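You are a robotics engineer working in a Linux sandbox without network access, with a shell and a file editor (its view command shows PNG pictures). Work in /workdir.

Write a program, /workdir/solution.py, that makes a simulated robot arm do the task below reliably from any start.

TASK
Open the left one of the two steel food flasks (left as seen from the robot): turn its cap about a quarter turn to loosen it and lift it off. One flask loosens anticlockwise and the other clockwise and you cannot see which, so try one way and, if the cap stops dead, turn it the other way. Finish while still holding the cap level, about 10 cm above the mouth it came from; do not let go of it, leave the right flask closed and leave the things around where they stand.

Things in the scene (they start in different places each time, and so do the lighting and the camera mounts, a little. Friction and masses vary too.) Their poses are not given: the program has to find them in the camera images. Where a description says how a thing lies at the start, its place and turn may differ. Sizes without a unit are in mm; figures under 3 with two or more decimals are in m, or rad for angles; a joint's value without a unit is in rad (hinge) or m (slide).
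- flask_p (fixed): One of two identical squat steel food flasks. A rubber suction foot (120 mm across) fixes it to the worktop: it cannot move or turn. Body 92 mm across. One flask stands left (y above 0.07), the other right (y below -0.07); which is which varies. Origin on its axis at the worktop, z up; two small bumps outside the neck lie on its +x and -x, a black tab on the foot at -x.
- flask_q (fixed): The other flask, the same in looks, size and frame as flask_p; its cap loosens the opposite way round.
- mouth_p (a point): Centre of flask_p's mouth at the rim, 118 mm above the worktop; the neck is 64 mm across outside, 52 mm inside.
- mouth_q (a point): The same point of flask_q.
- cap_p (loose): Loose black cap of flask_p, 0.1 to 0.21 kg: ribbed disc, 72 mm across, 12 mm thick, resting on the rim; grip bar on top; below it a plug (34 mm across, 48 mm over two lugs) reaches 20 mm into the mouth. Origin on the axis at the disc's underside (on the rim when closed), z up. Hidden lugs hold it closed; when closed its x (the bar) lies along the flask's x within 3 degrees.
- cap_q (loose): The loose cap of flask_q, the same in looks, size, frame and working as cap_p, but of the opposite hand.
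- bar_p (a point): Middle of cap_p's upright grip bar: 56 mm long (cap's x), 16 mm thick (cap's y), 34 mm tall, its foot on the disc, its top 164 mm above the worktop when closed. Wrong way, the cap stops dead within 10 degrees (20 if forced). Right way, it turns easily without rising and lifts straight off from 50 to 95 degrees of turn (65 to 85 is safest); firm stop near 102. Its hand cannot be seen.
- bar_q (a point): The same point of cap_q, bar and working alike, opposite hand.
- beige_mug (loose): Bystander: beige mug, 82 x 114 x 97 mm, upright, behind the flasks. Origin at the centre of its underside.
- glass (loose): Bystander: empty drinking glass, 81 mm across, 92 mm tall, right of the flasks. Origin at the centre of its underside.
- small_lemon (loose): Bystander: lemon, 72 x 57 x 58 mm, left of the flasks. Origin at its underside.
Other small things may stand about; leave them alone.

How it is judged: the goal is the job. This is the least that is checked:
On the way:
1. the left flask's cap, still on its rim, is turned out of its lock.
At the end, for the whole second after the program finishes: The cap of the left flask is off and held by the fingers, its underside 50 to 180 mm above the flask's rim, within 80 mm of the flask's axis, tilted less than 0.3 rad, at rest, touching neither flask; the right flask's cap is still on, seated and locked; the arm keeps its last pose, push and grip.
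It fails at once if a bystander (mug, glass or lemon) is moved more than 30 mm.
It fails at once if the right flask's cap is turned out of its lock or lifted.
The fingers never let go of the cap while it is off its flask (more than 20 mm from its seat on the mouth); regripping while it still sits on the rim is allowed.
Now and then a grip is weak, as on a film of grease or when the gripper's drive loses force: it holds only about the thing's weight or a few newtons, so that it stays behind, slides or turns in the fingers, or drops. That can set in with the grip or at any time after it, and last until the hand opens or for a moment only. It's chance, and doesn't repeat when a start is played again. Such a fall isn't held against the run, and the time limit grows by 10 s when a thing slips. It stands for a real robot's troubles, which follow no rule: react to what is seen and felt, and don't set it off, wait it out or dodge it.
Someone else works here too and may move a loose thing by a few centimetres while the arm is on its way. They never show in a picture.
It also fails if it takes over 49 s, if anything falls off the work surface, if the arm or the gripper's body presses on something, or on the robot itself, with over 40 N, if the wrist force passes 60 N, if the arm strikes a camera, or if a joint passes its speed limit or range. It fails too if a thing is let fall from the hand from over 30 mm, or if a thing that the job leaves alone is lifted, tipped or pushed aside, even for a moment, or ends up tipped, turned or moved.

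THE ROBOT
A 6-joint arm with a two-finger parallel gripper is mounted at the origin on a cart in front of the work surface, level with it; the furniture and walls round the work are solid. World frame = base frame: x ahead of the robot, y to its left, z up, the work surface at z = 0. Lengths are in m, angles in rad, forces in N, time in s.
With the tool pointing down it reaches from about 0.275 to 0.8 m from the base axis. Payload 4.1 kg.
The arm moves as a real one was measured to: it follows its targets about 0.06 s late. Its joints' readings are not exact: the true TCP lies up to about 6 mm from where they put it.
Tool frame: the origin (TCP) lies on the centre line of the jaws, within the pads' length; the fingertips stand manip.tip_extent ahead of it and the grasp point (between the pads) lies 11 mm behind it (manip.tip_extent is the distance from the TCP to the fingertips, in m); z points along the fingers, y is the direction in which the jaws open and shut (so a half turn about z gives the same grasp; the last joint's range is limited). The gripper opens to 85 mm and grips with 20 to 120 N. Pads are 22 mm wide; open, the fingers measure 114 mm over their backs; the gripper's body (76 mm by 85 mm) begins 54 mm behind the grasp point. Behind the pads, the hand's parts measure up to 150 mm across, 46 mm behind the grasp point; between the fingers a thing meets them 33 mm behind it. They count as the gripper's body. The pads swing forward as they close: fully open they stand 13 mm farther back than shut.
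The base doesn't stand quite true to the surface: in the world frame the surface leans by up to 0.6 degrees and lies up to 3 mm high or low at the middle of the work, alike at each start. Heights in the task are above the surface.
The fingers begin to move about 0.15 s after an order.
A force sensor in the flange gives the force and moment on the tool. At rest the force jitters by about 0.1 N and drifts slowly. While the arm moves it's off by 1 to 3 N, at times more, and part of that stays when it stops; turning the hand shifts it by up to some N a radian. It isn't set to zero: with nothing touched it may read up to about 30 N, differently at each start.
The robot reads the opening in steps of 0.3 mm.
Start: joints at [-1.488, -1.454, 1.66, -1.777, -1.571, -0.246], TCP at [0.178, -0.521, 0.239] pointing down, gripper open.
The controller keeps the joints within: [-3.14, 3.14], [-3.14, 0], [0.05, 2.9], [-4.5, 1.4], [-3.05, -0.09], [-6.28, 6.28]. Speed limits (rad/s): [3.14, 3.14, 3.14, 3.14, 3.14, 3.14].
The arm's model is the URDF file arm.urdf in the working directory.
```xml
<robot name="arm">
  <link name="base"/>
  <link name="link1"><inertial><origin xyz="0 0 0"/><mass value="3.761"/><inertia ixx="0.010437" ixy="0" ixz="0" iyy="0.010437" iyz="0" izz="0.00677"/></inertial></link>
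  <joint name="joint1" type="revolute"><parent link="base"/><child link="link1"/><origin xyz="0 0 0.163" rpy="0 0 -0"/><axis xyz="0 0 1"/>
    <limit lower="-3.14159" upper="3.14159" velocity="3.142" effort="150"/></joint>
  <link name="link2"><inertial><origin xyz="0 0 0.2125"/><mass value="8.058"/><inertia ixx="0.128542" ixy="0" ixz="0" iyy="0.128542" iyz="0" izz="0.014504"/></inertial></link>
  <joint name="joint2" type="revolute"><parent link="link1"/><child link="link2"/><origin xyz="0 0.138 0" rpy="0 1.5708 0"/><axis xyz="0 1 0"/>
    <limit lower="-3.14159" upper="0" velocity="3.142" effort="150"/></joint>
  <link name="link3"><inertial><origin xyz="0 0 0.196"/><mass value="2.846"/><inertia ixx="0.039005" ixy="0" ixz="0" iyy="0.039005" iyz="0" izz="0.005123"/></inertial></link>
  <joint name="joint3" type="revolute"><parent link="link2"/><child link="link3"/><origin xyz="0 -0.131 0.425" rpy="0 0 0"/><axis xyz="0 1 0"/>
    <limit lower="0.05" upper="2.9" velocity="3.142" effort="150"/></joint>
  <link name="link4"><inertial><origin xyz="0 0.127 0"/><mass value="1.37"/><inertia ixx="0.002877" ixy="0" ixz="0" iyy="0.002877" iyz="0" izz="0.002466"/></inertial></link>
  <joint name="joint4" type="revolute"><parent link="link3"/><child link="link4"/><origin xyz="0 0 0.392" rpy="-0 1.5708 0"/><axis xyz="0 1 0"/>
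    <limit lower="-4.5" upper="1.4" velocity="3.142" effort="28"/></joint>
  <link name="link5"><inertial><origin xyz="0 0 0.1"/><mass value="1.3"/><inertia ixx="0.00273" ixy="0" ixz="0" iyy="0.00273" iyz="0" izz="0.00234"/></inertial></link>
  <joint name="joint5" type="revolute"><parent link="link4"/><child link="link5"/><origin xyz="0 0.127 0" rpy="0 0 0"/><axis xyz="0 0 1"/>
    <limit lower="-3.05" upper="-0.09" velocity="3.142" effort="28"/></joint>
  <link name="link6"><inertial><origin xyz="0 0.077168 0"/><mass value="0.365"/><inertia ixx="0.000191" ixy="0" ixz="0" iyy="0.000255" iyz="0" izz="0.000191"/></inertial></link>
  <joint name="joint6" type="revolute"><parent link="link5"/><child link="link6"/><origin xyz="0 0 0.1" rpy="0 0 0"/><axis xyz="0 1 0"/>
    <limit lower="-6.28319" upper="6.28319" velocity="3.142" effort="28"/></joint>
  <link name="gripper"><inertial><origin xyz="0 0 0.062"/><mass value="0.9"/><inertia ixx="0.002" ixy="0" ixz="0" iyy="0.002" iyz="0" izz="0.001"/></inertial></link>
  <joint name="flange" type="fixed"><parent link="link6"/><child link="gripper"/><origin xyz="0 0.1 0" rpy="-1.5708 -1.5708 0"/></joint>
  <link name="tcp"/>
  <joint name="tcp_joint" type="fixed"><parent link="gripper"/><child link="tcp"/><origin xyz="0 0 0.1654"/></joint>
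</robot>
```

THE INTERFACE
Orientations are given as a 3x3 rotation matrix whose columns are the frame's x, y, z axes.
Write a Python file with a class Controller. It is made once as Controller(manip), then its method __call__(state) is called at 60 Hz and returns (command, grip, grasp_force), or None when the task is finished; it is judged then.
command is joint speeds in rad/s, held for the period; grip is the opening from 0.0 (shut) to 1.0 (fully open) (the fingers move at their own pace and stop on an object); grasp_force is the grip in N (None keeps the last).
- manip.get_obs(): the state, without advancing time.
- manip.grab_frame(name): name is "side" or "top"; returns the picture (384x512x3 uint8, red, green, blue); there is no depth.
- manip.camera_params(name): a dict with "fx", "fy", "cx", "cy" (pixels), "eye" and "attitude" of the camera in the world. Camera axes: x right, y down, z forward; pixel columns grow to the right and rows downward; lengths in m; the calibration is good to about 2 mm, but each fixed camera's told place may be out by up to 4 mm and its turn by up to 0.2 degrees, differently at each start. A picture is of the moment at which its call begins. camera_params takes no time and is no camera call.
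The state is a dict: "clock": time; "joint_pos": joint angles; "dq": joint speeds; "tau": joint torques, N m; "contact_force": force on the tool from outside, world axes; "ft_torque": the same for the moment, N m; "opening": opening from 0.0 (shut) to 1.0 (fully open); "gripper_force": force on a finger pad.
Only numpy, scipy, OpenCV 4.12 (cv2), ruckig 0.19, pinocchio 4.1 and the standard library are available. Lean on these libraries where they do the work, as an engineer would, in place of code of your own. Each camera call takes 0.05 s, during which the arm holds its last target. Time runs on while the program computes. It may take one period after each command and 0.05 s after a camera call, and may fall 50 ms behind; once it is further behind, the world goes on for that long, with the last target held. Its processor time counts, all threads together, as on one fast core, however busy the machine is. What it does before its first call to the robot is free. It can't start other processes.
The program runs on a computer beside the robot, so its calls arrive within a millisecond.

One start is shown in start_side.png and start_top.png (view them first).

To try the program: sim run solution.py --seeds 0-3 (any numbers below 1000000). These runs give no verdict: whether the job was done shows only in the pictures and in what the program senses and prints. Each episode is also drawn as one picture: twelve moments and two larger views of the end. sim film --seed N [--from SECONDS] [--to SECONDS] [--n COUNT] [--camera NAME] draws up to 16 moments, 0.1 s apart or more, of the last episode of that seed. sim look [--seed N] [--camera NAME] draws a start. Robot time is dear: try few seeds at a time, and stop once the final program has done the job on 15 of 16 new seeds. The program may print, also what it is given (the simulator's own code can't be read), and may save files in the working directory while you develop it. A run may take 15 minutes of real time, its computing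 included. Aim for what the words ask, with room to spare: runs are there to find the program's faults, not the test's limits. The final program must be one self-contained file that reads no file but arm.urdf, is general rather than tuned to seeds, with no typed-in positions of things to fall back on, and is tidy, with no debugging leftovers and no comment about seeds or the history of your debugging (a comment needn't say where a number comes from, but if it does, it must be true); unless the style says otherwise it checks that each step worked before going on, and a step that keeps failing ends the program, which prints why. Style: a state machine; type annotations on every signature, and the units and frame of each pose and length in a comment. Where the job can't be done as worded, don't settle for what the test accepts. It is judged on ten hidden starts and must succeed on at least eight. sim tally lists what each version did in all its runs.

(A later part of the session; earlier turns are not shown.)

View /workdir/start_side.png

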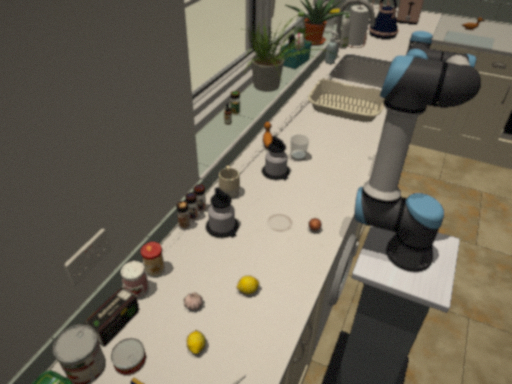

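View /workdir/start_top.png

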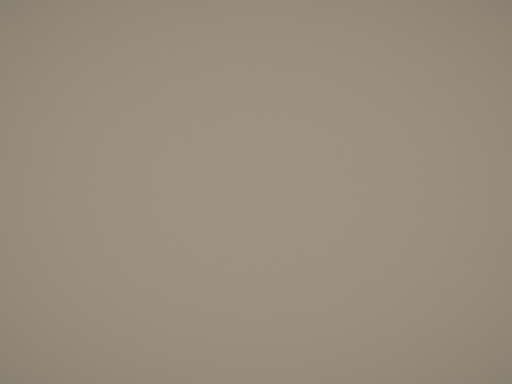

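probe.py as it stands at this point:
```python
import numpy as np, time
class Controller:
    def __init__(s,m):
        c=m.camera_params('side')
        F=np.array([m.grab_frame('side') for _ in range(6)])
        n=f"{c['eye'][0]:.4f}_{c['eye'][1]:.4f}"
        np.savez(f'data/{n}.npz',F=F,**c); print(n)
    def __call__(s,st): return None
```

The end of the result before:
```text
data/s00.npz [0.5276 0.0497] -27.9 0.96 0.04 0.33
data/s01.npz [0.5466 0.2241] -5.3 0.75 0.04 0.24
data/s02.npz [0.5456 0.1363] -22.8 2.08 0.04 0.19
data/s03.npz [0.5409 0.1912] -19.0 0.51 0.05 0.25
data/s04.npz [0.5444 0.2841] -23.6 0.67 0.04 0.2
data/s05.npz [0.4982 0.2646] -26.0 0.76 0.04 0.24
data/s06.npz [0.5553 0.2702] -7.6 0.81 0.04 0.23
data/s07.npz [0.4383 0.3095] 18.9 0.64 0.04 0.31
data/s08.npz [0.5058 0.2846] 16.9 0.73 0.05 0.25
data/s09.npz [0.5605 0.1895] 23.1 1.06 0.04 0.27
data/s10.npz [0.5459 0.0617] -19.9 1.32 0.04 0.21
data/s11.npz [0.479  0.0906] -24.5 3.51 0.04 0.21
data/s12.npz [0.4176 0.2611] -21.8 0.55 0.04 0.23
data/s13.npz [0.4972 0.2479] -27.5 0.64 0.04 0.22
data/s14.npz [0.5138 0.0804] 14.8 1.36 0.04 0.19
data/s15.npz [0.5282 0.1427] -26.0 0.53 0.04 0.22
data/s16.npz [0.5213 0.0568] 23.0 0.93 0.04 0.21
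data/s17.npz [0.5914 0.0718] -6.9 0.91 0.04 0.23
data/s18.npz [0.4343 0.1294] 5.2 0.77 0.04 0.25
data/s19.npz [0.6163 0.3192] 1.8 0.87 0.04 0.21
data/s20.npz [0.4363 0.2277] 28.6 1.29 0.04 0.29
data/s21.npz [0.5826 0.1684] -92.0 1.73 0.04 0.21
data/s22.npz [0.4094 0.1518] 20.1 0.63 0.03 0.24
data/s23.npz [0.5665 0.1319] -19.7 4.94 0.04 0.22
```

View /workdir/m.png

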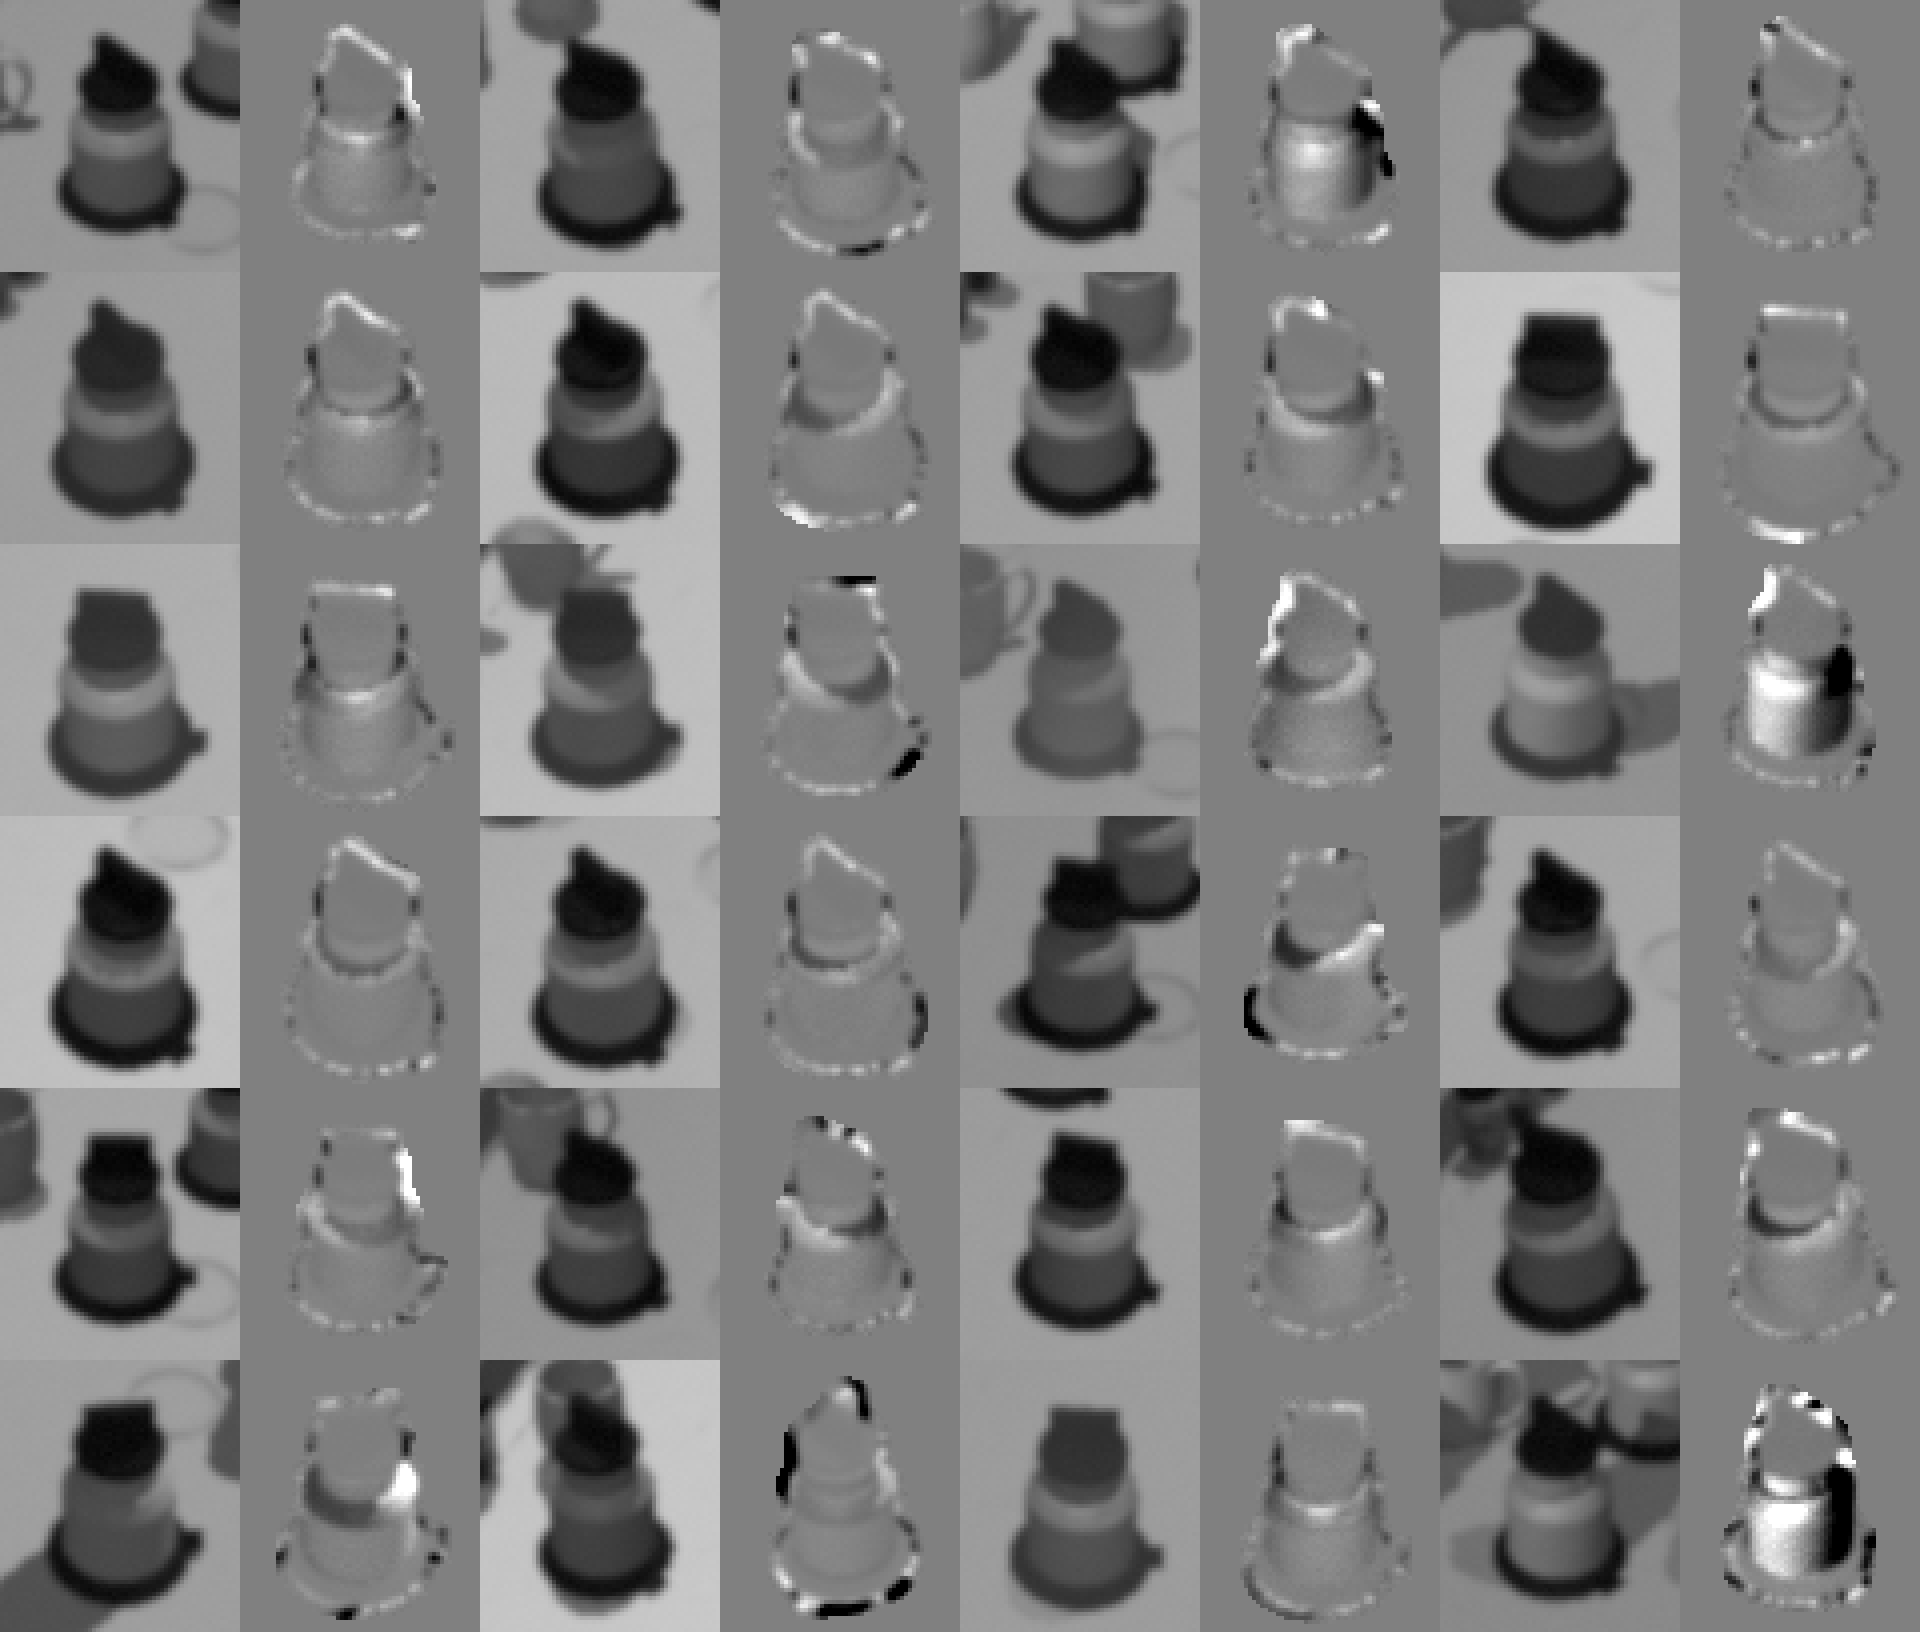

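```bash
cd /workdir; cat > part_vision.py <<'E'
"""Open the left food flask: turn its bayonet cap loose and hold it 10 cm above the mouth.

The side camera finds the flask (the top camera's view is blocked), touch corrects that
estimate, and the wrist force sensor keeps the hand on the cap's axis while it turns and lifts.

Units are m, rad, s and N. Poses are in the world (= base) frame unless a comment says otherwise.
A yaw is the heading of an x axis about world z, anticlockwise seen from above.
"""
from __future__ import annotations

from collections import deque
from collections.abc import Callable, Generator
from dataclasses import dataclass
from enum import Enum, auto
from typing import Any

import cv2
import numpy as np
import pinocchio as pin
from ruckig import InputParameter, Ruckig, Trajectory
from scipy.optimize import least_squares

Array = np.ndarray

# Flask and cap, m. Heights are in the flask frame: above the worktop, with the cap closed.
RIM_Z = 0.118
DISC_TOP_Z = 0.130
BAR_TOP_Z = 0.164
DISC_RADIUS = 0.036
BAR_LENGTH = 0.056
BAR_THICKNESS = 0.016
PLUG_DEPTH = 0.020

# ---------------------------------------------------------------------------- vision

GAMMA = 2.2                       # pixel value ** GAMMA is proportional to light
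LENS_BLUR = 0.93                  # px, sigma
SEARCH_X = (0.28, 0.80)           # m, world: the arm's reach
SEARCH_Y = (0.0, 0.55)            # m, world: left of the robot's centre line
MIN_FLASK_SCORE = 0.15            # log-brightness contrast
MAX_FIT_ERROR = 0.10              # mean residual as a share of the flask's contrast


def rot_z(yaw: float) -> Array:
    """Rotation by yaw (rad) about z."""
    return pin.utils.rotate("z", float(yaw))


def frustum(r0: float, z0: float, r1: float, z1: float) -> Array:
    """Vertices (m) of a solid round the z axis, of radius r0 at height z0 and r1 at z1."""
    a = np.linspace(0.0, 2 * np.pi, 24, endpoint=False)
    return np.vstack([np.c_[r * np.cos(a), r * np.sin(a), np.full_like(a, z)]
                      for r, z in ((r0, z0), (r1, z1))])


def block(x0: float, x1: float, width: float, z0: float, z1: float) -> Array:
    """Vertices (m) of a box that is centred on y = 0."""
    return np.array([(x, y, z) for x in (x0, x1) for y in (-width / 2, width / 2) for z in (z0, z1)])


# Convex parts as (shade, vertices in m in the flask frame), in painting order for a view from
# above. Sizes that the task does not give were measured in the side camera's pictures.
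FLASK_PARTS = (
    (0, frustum(0.060, 0.0, 0.060, 0.006)),                                   # foot
    (0, block(-0.070, -0.050, 0.018, 0.0, 0.012)),                            # tab
    (1, frustum(0.046, 0.017, 0.046, 0.079)),                                 # body
    (2, frustum(0.046, 0.079, 0.032, 0.093)),                                 # shoulder
    (3, frustum(0.032, 0.093, 0.032, RIM_Z)),                                 # neck
    (4, frustum(DISC_RADIUS, RIM_Z, DISC_RADIUS, DISC_TOP_Z)),                # disc
    (4, block(-BAR_LENGTH / 2, BAR_LENGTH / 2, BAR_THICKNESS, DISC_TOP_Z, BAR_TOP_Z)),
)
SHADES = 5


@dataclass
class View:
    """A grey picture (values 0..1) and the parameters of the camera that took it."""
    grey: Array
    camera: dict[str, Any]

    def project(self, points: Array) -> Array:
        """Pixels (column, row) of points (m, world)."""
        c = self.camera
        p = (points - c["eye"]) @ c["attitude"]
        return p[..., :2] / p[..., 2:] * (c["fx"], c["fy"]) + (c["cx"], c["cy"])

    def sample(self, points: Array) -> Array:
        """Brightness at a 2-D array of points (m, world)."""
        return cv2.remap(self.grey, self.project(points).astype(np.float32), None,
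                         cv2.INTER_LINEAR, borderMode=cv2.BORDER_REPLICATE)


def spot_left_flask(view: View) -> Array | None:
    """Rough place (x, y; m, world) where a black foot and cap frame a paler body."""
    x, y = np.meshgrid(np.arange(*SEARCH_X, 0.004), np.arange(*SEARCH_Y, 0.004))
    to_camera = np.arctan2(view.camera["eye"][1] - y, view.camera["eye"][0] - x)

    def arc(radius: float, z: float, degrees: tuple[int, ...]) -> Array:
        """Log brightness round each candidate axis (radius, z in m; 0 degrees faces the camera)."""
        return np.log(0.02 + np.array([
            view.sample(np.stack([x + radius * np.cos(to_camera + a),
                                  y + radius * np.sin(to_camera + a), np.full_like(x, z)], -1))
            for a in np.radians(degrees)]))

    front = (-90, -60, -30, 0, 30, 60, 90)
    foot, worktop = arc(0.054, 0.006, front), arc(0.076, 0.0, front)
    cap = np.vstack([arc(0.025, DISC_TOP_Z, (-120, -60, 0, 60, 120)), arc(0.0, 0.15, (0,))])
    beside_cap = arc(0.050, DISC_TOP_Z, (-110, -90, 90, 110))
    steel = np.vstack([arc(0.046, 0.05, (-40, 0, 40)), arc(0.042, 0.085, (-50, 0, 50))])
    black = np.vstack([foot, cap])
    score = np.min([np.sort(worktop - foot, axis=0)[1],
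                    np.median(beside_cap, axis=0) - cap.max(0),
                    2 * (steel.mean(0) - black.mean(0))], axis=0) - black.std(0)
    best = np.unravel_index(score.argmax(), score.shape)
    return np.array([x[best], y[best]]) if score[best] > MIN_FLASK_SCORE else None


class FlaskFit:
    """Fits a drawing of the closed flask to the picture. A pose is (x, y, yaw): m, rad, world."""

    HALF_WINDOW = np.array([32, 36])     # px

    def __init__(self, view: View, place: Array) -> None:
        """place: rough (x, y) of the flask's axis, m, world."""
        self.view, self.place = view, place
        centre = view.project(np.r_[place, 0.065]).round()
        self.corner = centre - self.HALF_WINDOW
        self.grey = cv2.getRectSubPix(view.grey, tuple(2 * self.HALF_WINDOW + 1), tuple(centre))
        self.light = self.grey ** GAMMA
        self.pixels = np.indices(self.grey.shape, np.float32)[::-1].reshape(2, -1)
        outline = self.draw(np.r_[place, 0.0]).sum(0)
        self.region = cv2.dilate(outline, np.ones((9, 9))) > 0.5
        self.black = float(np.percentile(self.grey[outline > 0.5], 10))
        self.contrast = float(np.median(self.grey[~self.region])) - self.black

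    def draw(self, pose: Array) -> Array:
        """The share of each pixel that each shade covers."""
        layers = np.zeros((SHADES, self.grey.size), np.float32)
        turn = rot_z(pose[2])
        for shade, vertices in FLASK_PARTS:
            uv = self.view.project(vertices @ turn.T + (pose[0], pose[1], 0.0)) - self.corner
            hull = cv2.convexHull(uv.astype(np.float32))[:, 0]
            edge = np.roll(hull, -1, axis=0) - hull
            normal = np.c_[edge[:, 1], -edge[:, 0]] / np.linalg.norm(edge, axis=1, keepdims=True)
            outside = (normal @ self.pixels - (normal * hull).sum(1, keepdims=True)).max(0)
            cover = np.clip(0.5 - outside, 0.0, 1.0)
            layers *= 1.0 - cover
            layers[shade] += cover
        return np.array([cv2.GaussianBlur(layer.reshape(self.grey.shape), (0, 0), LENS_BLUR)
                         for layer in layers])

    def residual(self, pose: Array) -> Array:
        """Drawing minus picture. What lies behind the outline is continued from just outside it."""
        layers = self.draw(pose)
        clear = np.clip(1.0 - layers.sum(0), 0.0, 1.0)
        weight = clear ** 24 + 1e-9
        behind = (cv2.GaussianBlur(self.light * weight, (0, 0), 1.2)
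                  / cv2.GaussianBlur(weight, (0, 0), 1.2))
        behind = clear * np.maximum(behind, (self.black + 0.25 * self.contrast) ** GAMMA)
        cover, behind = layers[:, self.region], behind[self.region]
        shades = np.array([np.median((self.light[self.region] - behind)[c > 0.8 * c.max()])
                           for c in cover])
        drawn = np.maximum(shades @ cover + behind, 0.0) ** (1 / GAMMA)
        return (drawn - self.grey[self.region]).astype(float) / self.contrast

    def refine(self, pose: Array) -> tuple[float, Array]:
        """The mean error and the pose of the best fit near pose."""
        steps = np.array([3e-4, 3e-4, 0.02])

        def jacobian(p: Array) -> Array:
            here = self.residual(p)
            return np.array([self.residual(p + d) - here for d in np.diag(steps)]).T / steps

        fit = least_squares(self.residual, pose, jacobian, x_scale=steps, loss="soft_l1",
                            f_scale=0.05, max_nfev=8, ftol=1e-3)
        return float(np.abs(fit.fun).mean()), fit.x

    def solve(self) -> tuple[float, Array]:
        """The mean error and the pose of the best fit over all yaws."""
        yaws = np.radians(np.arange(-180, 180, 10))
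        errors = np.array([np.abs(self.residual(np.r_[self.place, yaw])).mean() for yaw in yaws])
        dips = np.flatnonzero((errors <= np.roll(errors, 1)) & (errors <= np.roll(errors, -1)))
        fits = [self.refine(np.r_[self.place, yaws[i]]) for i in dips[np.argsort(errors[dips])][:4]]
        return min(fits, key=lambda fit: fit[0])

E
cat > tv.py <<'E'
import sys,glob,time
from part_vision import *
for n in sorted(glob.glob('data/s*.npz')):
    d=dict(np.load(n)); v=View((d['F'].mean((0,3))/255).astype(np.float32),d); t=time.process_time()
    p=spot_left_flask(v); f=FlaskFit(v,p); e,q=f.solve(); t=time.process_time()-t
    ys=np.arange(-180,180,5); E=np.array([np.abs(f.residual(np.r_[q[:2],np.radians(y)])).mean() for y in ys])
    far=np.abs((ys-np.degrees(q[2])+90)%180-90)>20
    print(n,q[:2].round(4),np.degrees(q[2]).round(1),round(e,4),'margin',(E[far].min()/e).round(2),ys[far][E[far].argmin()],round(t,2))
E
OMP_NUM_THREADS=1 python tv.py
```

```text
data/s00.npz [0.5276 0.0497] -27.8 0.0298 margin 1.2 130 0.34
data/s01.npz [0.5469 0.2237] -5.2 0.0281 margin 1.24 150 0.31
data/s02.npz [0.5457 0.1365] -22.8 0.0506 margin 1.08 135 0.47
data/s03.npz [0.5409 0.1912] -19.2 0.0244 margin 1.33 140 0.19
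data/s04.npz [0.5444 0.2841] -23.7 0.0277 margin 1.25 135 0.19
data/s05.npz [0.4982 0.2647] -26.2 0.0283 margin 1.26 130 0.17
data/s06.npz [0.5552 0.2703] -7.5 0.0308 margin 1.27 150 0.26
data/s07.npz [0.4383 0.3095] 18.8 0.0248 margin 1.53 40 0.39
data/s08.npz [0.5058 0.2846] 17.3 0.0278 margin 1.47 155 0.29
data/s09.npz [0.5607 0.1894] 24.2 0.0307 margin 1.1 0 0.26
data/s10.npz [0.546  0.0617] -20.0 0.0396 margin 1.16 140 0.16
data/s11.npz [0.4791 0.0907] -24.9 0.0695 margin 1.09 135 0.15
data/s12.npz [0.4176 0.2611] -21.8 0.0238 margin 1.36 135 0.26
data/s13.npz [0.4973 0.2478] -27.8 0.0234 margin 1.37 130 0.17
data/s14.npz [0.5137 0.0801] 14.3 0.0391 margin 1.12 -145 0.25
data/s15.npz [0.5282 0.1425] -26.3 0.0255 margin 1.29 130 0.28
data/s16.npz [0.5212 0.0568] 21.7 0.0251 margin 1.49 0 0.29
data/s17.npz [0.5916 0.0717] -7.3 0.0311 margin 1.19 150 0.41
data/s18.npz [0.4343 0.1295] 5.5 0.0284 margin 1.45 -15 0.49
data/s19.npz [0.6163 0.3192] 1.7 0.0326 margin 1.11 160 0.33
data/s20.npz [0.4363 0.2273] 28.2 0.0334 margin 1.33 -130 0.49
data/s21.npz [0.5841 0.1661] -23.6 0.0316 margin 1.13 135 0.44
data/s22.npz [0.4095 0.1515] 19.8 0.0243 margin 1.58 40 0.41
data/s23.npz [0.5662 0.1319] -20.7 0.0723 margin 1.09 135 0.2
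```

```bash
cd /workdir; cat > part_motion.py <<'E'

# ---------------------------------------------------------------------------- robot

DT = 1 / 60
FULL_OPENING = 0.085
TOOL_DOWN = np.diag([1.0, -1.0, -1.0])
Ticks = Generator[None, None, Any]

class Arm:
    def __init__(self) -> None:
        self.model = pin.buildModelFromUrdf("arm.urdf")
        self.data = self.model.createData()
        self.tcp = self.model.getFrameId("tcp")

    def pose(self, q: Array) -> Array:
        pin.framesForwardKinematics(self.model, self.data, q)
        tool = self.data.oMf[self.tcp]
        return np.r_[tool.translation, np.arctan2(tool.rotation[1, 0], tool.rotation[0, 0])]

    def joints(self, pose: Array, q: Array) -> Array:
        for _ in range(60):
            jacobian = pin.computeFrameJacobian(self.model, self.data, q, self.tcp, pin.LOCAL_WORLD_ALIGNED)
            pin.framesForwardKinematics(self.model, self.data, q)
            tool = self.data.oMf[self.tcp]
            error = np.r_[pose[:3] - tool.translation, pin.log3(rot_z(pose[3]) @ TOOL_DOWN @ tool.rotation.T)]
            if np.linalg.norm(error) < 1e-7:
                return q
            step = np.linalg.solve(jacobian, error)
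            q = q + step / max(1.0, np.abs(step).max() / 0.3)
        raise RuntimeError("ik")

def plan(start, goal, speed, acc):
    n=len(start); r=InputParameter(n); r.current_position=list(start); r.target_position=list(goal)
    r.max_velocity=list(speed); r.max_acceleration=list(acc); r.max_jerk=[8*a for a in acc]
    t=Trajectory(n); Ruckig(n).calculate(r,t)
    return [np.array(t.at_time(min(x,t.duration))[0]) for x in np.arange(DT,t.duration+DT,DT)]

class Controller:
    def __init__(s, m):
        s.m=m; s.arm=Arm(); s.st=m.get_obs(); s.q=s.st['joint_pos'].copy(); s.sent=s.q.copy()
        s.gap=FULL_OPENING; s.sq=20.; s.hist=deque(maxlen=12); s.zero=np.zeros(6); s.g=s.run(); s.log=[]; s.ph=0; s.pose=s.arm.pose(s.q); s.pics=[]
    def __call__(s, st):
        s.st=st; s.hist.append(np.r_[st['contact_force'],st['ft_torque']]); s.w=s.hist[-1]-s.zero
        s.log.append(np.r_[st['clock'],s.ph,s.pose,s.arm.pose(st['joint_pos']),s.w,st['opening']*85,s.gap*1e3,st['gripper_force']])
        try: next(s.g)
        except StopIteration:
            c=s.m.camera_params('side'); n=f"{c['eye'][0]:.4f}_{c['eye'][1]:.4f}"; print(n)
            np.savez(f'logs/{n}.npz',log=np.array(s.log),pics=np.array(s.pics),**c); return None
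        v=(s.q-s.sent)/DT; s.sent=s.q
        return v,s.gap/FULL_OPENING,s.sq
    def wait(s,t):
        for _ in range(round(t/DT)): yield
    def tare(s):
        yield from s.wait(.4); s.zero=np.mean(s.hist,0); yield
    def go(s,p): s.pose=np.array(p); s.q=s.arm.joints(s.pose,s.q)
    def comply(s):
        f=s.w[:2]; n=np.linalg.norm(f)
        return np.r_[f/max(n,1e-6)*min(max(n-2.5,0)*.0006,.02),0,0]
    def move(s,p,v=.1,stop=lambda:False):
        for x in plan(s.pose,p,[v,v,v,1.5],[.4,.4,.4,4]):
            if stop(): return False
            s.go(x); yield
        return True
    def close(s,to):
        while s.gap>to:
            s.gap-=DT*.03*np.clip(1-(np.linalg.norm(s.w[:2])-3)/6,0,1)
            s.go(s.pose+s.comply()*DT); yield
    def settle(s,t):
        for _ in range(round(t/DT)): s.go(s.pose+s.comply()*DT); yield
    def snap(s): s.pics.append(np.mean([s.m.grab_frame('side') for _ in range(2)],0).astype(np.uint8))
    def run(s):
        s.snap()
        v=View((s.pics[0].mean(2)/255).astype(np.float32),s.m.camera_params('side'))
        e,p=FlaskFit(v,spot_left_flask(v)).solve(); print(e,p,s.pose)
        yaw=p[2]+np.pi*np.round((s.pose[3]+1.5-p[2])/np.pi)
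        s.pose=np.r_[p[:2],.24,yaw]; q0=s.q.copy(); q0[0]+=1.5; g=s.arm.joints(s.pose,q0); print(g)
        s.ph=1; s.gap=.065
        for q in plan(s.q,g,[1.2]*6,[2.5]*6): s.q=q; yield
        s.ph=2; yield from s.move(np.r_[p[:2],.19,yaw]); yield from s.tare()
        print((yield from s.move(np.r_[p[:2],.152,yaw],.03,lambda:s.w[2]>8)))
        yield from s.tare(); s.ph=3
        yield from s.close(.012); yield from s.settle(.8); print('centre',s.pose[:2]-p[:2],s.st['opening']*85)
        s.ph=4; s.gap=.026; yield from s.wait(.3); yield from s.tare()
        print((yield from s.move(s.pose-[0,0,.026,0],.01,lambda:s.w[2]>5)),s.pose)
        yield from s.move(s.pose+[0,0,.004,0]); yield from s.tare()
        s.ph=5; yield from s.close(.012); s.gap=0; s.sq=60.; yield from s.settle(.8); s.snap()
        for d in (1,-1):
            s.ph+=1; ok=True
            while (s.pose[3]-yaw)*d<np.radians(75):
                if -d*s.w[5]>.6: ok=False;break
                s.go(s.pose+(s.comply()+[0,0,0,d*(.2 if (s.pose[3]-yaw)*d<.35 else .5)])*DT); yield
            print(d,ok,np.degrees(s.pose[3]-yaw))
            if ok: break
        s.ph=8; yield from s.settle(.5)
        if not ok: return
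        s.sq=20.; s.gap=.026; yield from s.wait(.5); yield from s.tare(); s.snap()
        s.ph=9; yield from s.close(.012); s.gap=0; s.sq=60.; yield from s.settle(.8)
        z=s.pose[2]; s.ph=10
        while s.pose[2]<z+.028:
            if s.w[2]<-15: print('stuck'); return
            s.go(s.pose+(s.comply()+[0,0,.02,0])*DT); yield
        s.ph=11; yield from s.wait(.5); s.snap()
        yield from s.move(np.r_[s.pose[:2],z+.1,s.pose[3]]); yield from s.wait(.7); s.snap()
E
mkdir -p logs; cat part_vision.py part_motion.py > exp.py; sim run exp.py --seeds 0-1
cat > plot.py <<'E'
import numpy as np,sys,cv2
L=np.load(sys.argv[1])['log']; t0=float(sys.argv[2]) if len(sys.argv)>2 else 0; t1=float(sys.argv[3]) if len(sys.argv)>3 else 99
L=L[(L[:,0]>=t0)&(L[:,0]<=t1)]; t=L[:,0]
P=[('xy mm',(L[:,2:4]-L[-1,2:4])*1e3),('z',L[:,[4,8]]*1e3),('yaw',np.degrees(L[:,5:6])),('track mm',(L[:,6:9]-L[:,2:5])*1e3),('F',L[:,10:13]),('T',L[:,13:16]),('open,cmd,force',L[:,16:19])]
W,H=1700,190; im=np.full((H*len(P),W,3),255,np.uint8); X=60+(t-t[0])/(t[-1]-t[0])*(W-70)
for i,(n,Y) in enumerate(P):
    lo,hi=Y.min(),Y.max()+1e-6; y=lambda v:(i*H+H-10-(v-lo)/(hi-lo)*(H-25))
    for k in np.flatnonzero(np.diff(L[:,1])): cv2.line(im,(int(X[k]),i*H),(int(X[k]),i*H+H),(200,200,200)); i==0 and cv2.putText(im,str(int(L[k+1,1])),(int(X[k]),30),0,.45,(0,0,0))
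    if lo<0<hi: cv2.line(im,(60,int(y(0))),(W,int(y(0))),(200,200,200))
    for c,col in zip(Y.T,[(0,0,255),(0,160,0),(255,0,0)]): cv2.polylines(im,[np.c_[X,y(c)].astype(np.int32)],0,col,1,16)
    cv2.putText(im,f'{hi:.2f}  {n}',(0,i*H+15),0,.45,(0,0,0)); cv2.putText(im,f'{lo:.2f}',(0,i*H+H-8),0,.45,(0,0,0)); cv2.line(im,(0,i*H),(W,i*H),(0,0,0))
for s in range(int(t[0])+1,int(t[-1])+1): cv2.putText(im,str(s),(int(np.interp(s,t,X)),H*len(P)-2),0,.4,(0,0,0))
cv2.imwrite('m.png',im)
E
ls logs pics
```

```text
seed 0: ran (23.32 s, 0.13 s of it while the program computed)
  peaks (forces smoothed over 0.04 s; joint_speed as a share of its limit): {'wrist_N': 9.69, 'joint_speed': 0.38}
  printed:
    0.03132765514210711 [ 0.52758436  0.04977955 -0.48513913] [ 0.17758938 -0.52050391  0.23928852 -1.24194833]
    [-0.16156553 -1.50182648  1.71149234 -1.78047071 -1.57079284  0.32357727]
    True
    centre [-0.00019143 -0.000344  ] 15.503044496487119
    False [ 0.52739293  0.04943555  0.14189235 -0.48513913]
    1 True 75.43944302555845
    0.0635_1.1225
seed 1: ran (25.31 s, 0.11 s of it while the program computed)
  peaks (forces smoothed over 0.04 s; joint_speed as a share of its limit): {'wrist_N': 12.49, 'joint_speed': 0.38}
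  printed:
    0.02925045119074633 [ 0.54691247  0.22369855 -0.09234241] [ 0.17760675 -0.52051996  0.23929553 -1.24200833]
    [ 0.15949238 -1.35661497  1.54364063 -1.75783025 -1.57079277  0.25183846]
    True
    centre [0.00046317 0.00230281] 15.765807962529273
    False [ 0.54737565  0.22600137  0.14072568 -0.09234241]
    1 False 7.257465404990425
    -1 True -75.43944302555828
    0.0811_1.1278
seed 0 drawn, picture: /workdir/pics/film_40_0.png
seed 1 drawn, picture: /workdir/pics/film_40_1.png
2 run
logs:
0.0635_1.1225.npz
0.0811_1.1278.npz

pics:
film_40_0.png
film_40_1.png
look_1.png
look_2.png
```

```bash
cd /workdir; python plot.py logs/0.0811_1.1278.npz 4; python -c "
import numpy as np,cv2
from part_vision import *
R=[]
for n in ('0.0635_1.1225','0.0811_1.1278'):
    d=dict(np.load(f'logs/{n}.npz')); u,v=View(None,d).project(np.r_[d['log'][-1,2:4],.17]).astype(int)
    R.append(np.hstack([cv2.resize((255*(p[v-60:v+55,u-38:u+38,::-1]/255)**.7).astype(np.uint8),None,fx=5,fy=5,interpolation=cv2.INTER_CUBIC) for p in d['pics']]))
cv2.imwrite('m2.png',np.vstack(R))"
```

View /workdir/m.png

View /workdir/m2.png

View /workdir/pics/film_40_1.png

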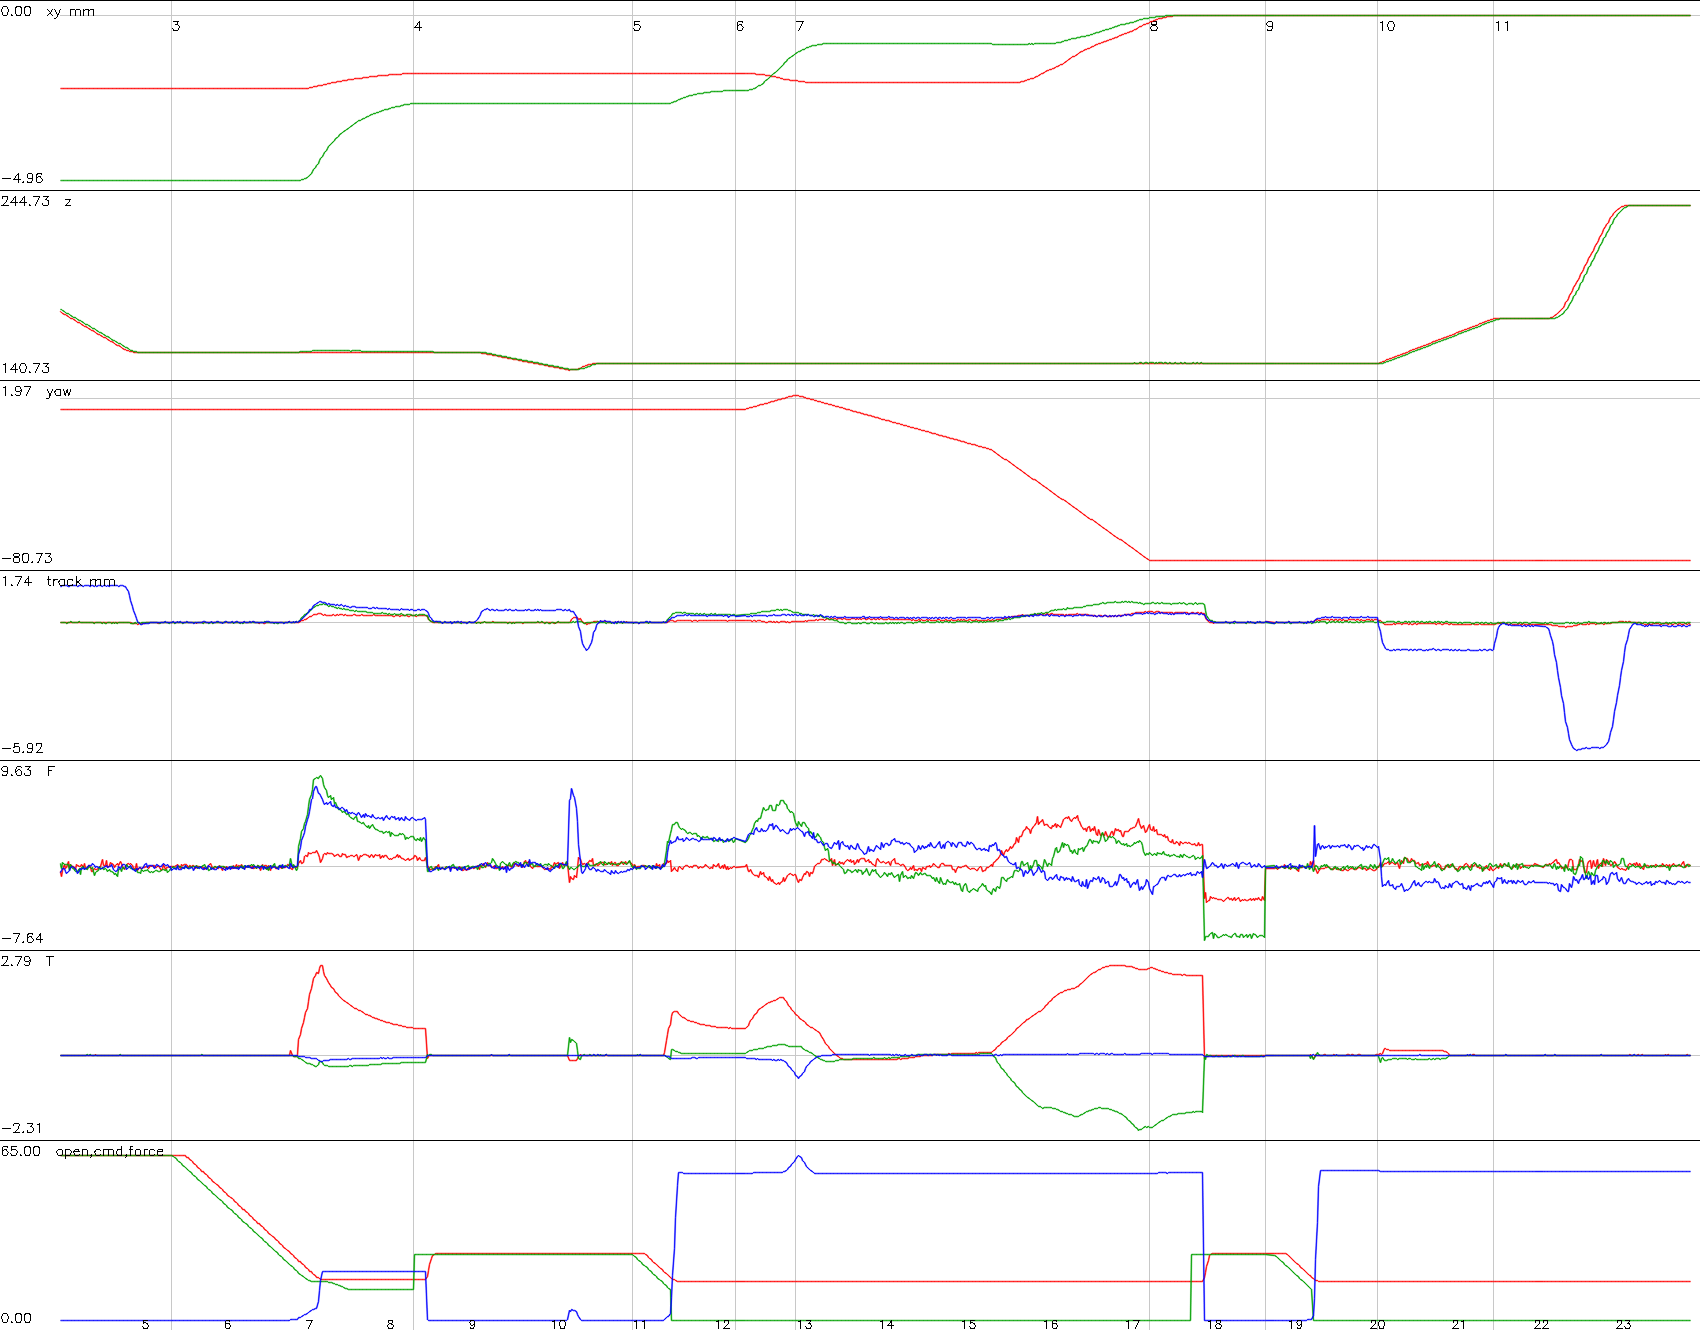

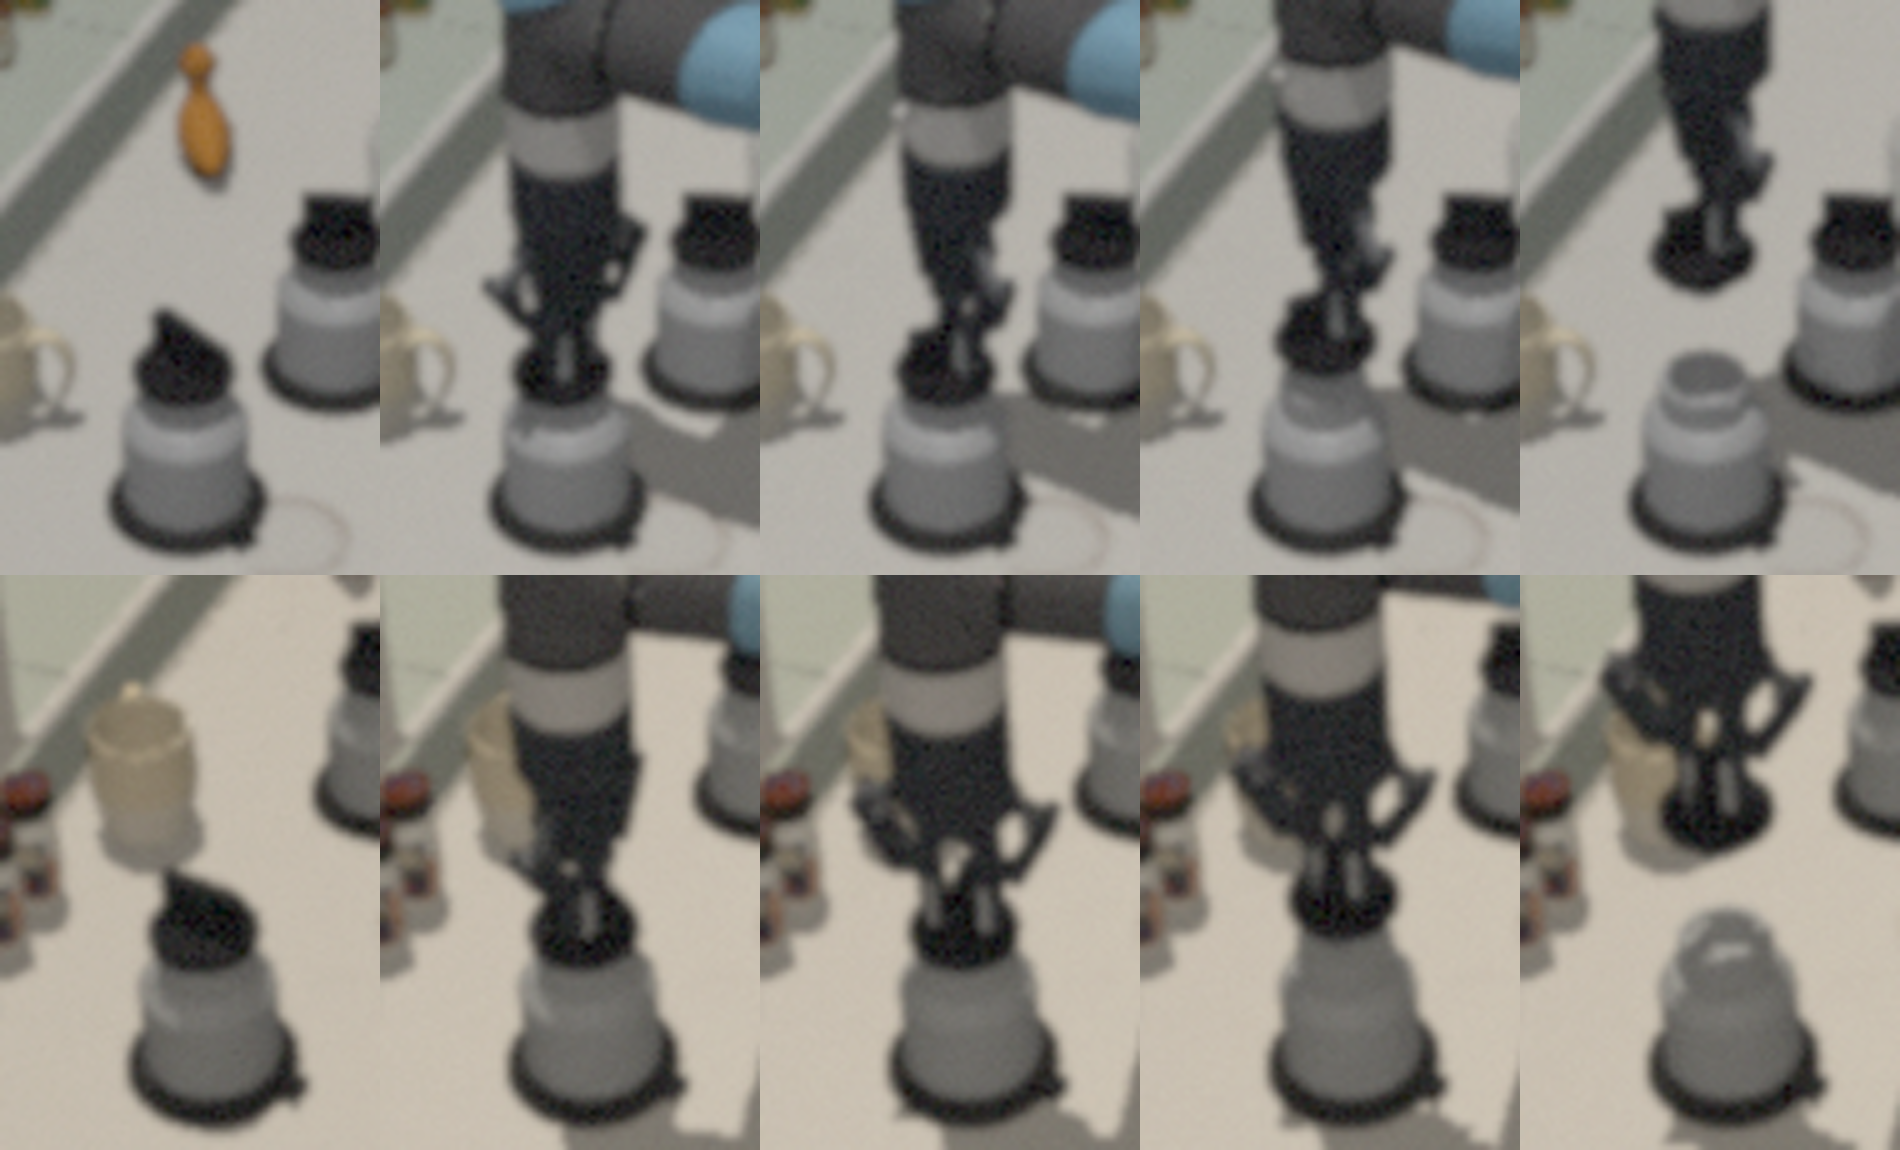

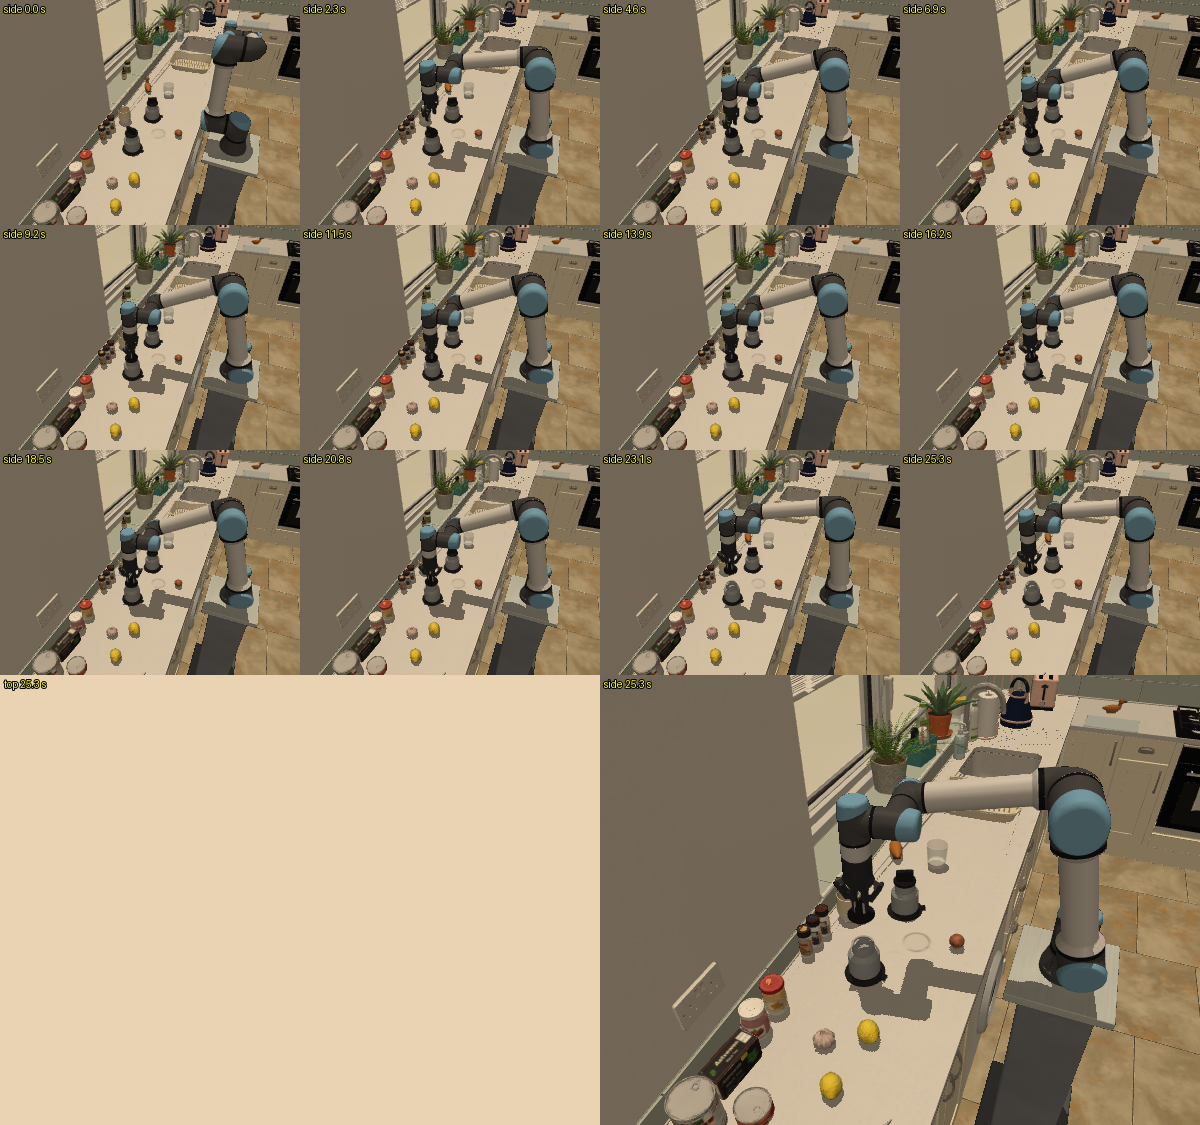

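```bash
cd /workdir; python -c "
import numpy as np
np.set_printoptions(precision=3,suppress=True,linewidth=150)
for n in ('0.0635_1.1225','0.0811_1.1278'):
    L=np.load(f'logs/{n}.npz')['log']
    a=L[L[:,1]==8][-25:-3]; print('after turn, released',a[:,10:16].mean(0),a[:,10:16].std(0))
    a=L[-30:]; print('end',a[:,10:16].mean(0),a[:,10:16].std(0),a[-1,16:])
    a=L[L[:,1]==3][-70:]; print('lever',(a[:,13]@a[:,11])/(a[:,11]@a[:,11]))
    a=L[(L[:,1]==6)|(L[:,1]==7)]; print(np.c_[np.degrees(a[:,5]-a[0,5]),a[:,15]][::12].T)
"
```

```text
after turn, released [ -3.943 -10.312  -0.098  -0.37    0.021   0.044] [0.117 0.153 0.132 0.003 0.002 0.004]
end [-0.023 -0.009 -1.64  -0.014  0.012 -0.002] [0.153 0.142 0.152 0.003 0.004 0.003] [14.978  0.    58.302]
lever 0.2850386290857644
[[ 0.     2.292  4.584  6.875  9.167 11.459 13.751 16.043 18.335 21.772 27.502 33.232 38.961 44.691 50.42  56.15  61.879 67.609 73.339]
 [ 0.037 -0.014 -0.027 -0.042 -0.047 -0.058 -0.085 -0.098 -0.104 -0.094 -0.114 -0.095 -0.085 -0.083 -0.072 -0.066 -0.054 -0.055 -0.054]]
after turn, released [-3.407 -7.171  0.219 -0.012 -0.024 -0.025] [0.108 0.141 0.18  0.003 0.004 0.003]
end [ 0.161  0.068 -1.633  0.004 -0.007  0.002] [0.136 0.127 0.126 0.004 0.004 0.003] [14.978  0.    58.379]
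lever 0.2927026315525716
[[  0.      2.292   4.584   6.875   4.966   2.674   0.382  -1.91   -4.202  -6.494  -8.785 -11.077 -13.369 -15.661 -17.953 -20.245 -25.974 -31.704
  -37.433 -43.163 -48.892 -54.622 -60.352 -66.081 -71.811]
 [ -0.08   -0.129  -0.145  -0.545  -0.204  -0.007   0.012   0.018   0.016   0.011   0.002   0.011   0.009   0.      0.003   0.009   0.014   0.031
    0.028   0.038   0.03    0.046   0.04    0.036   0.04 ]]
```

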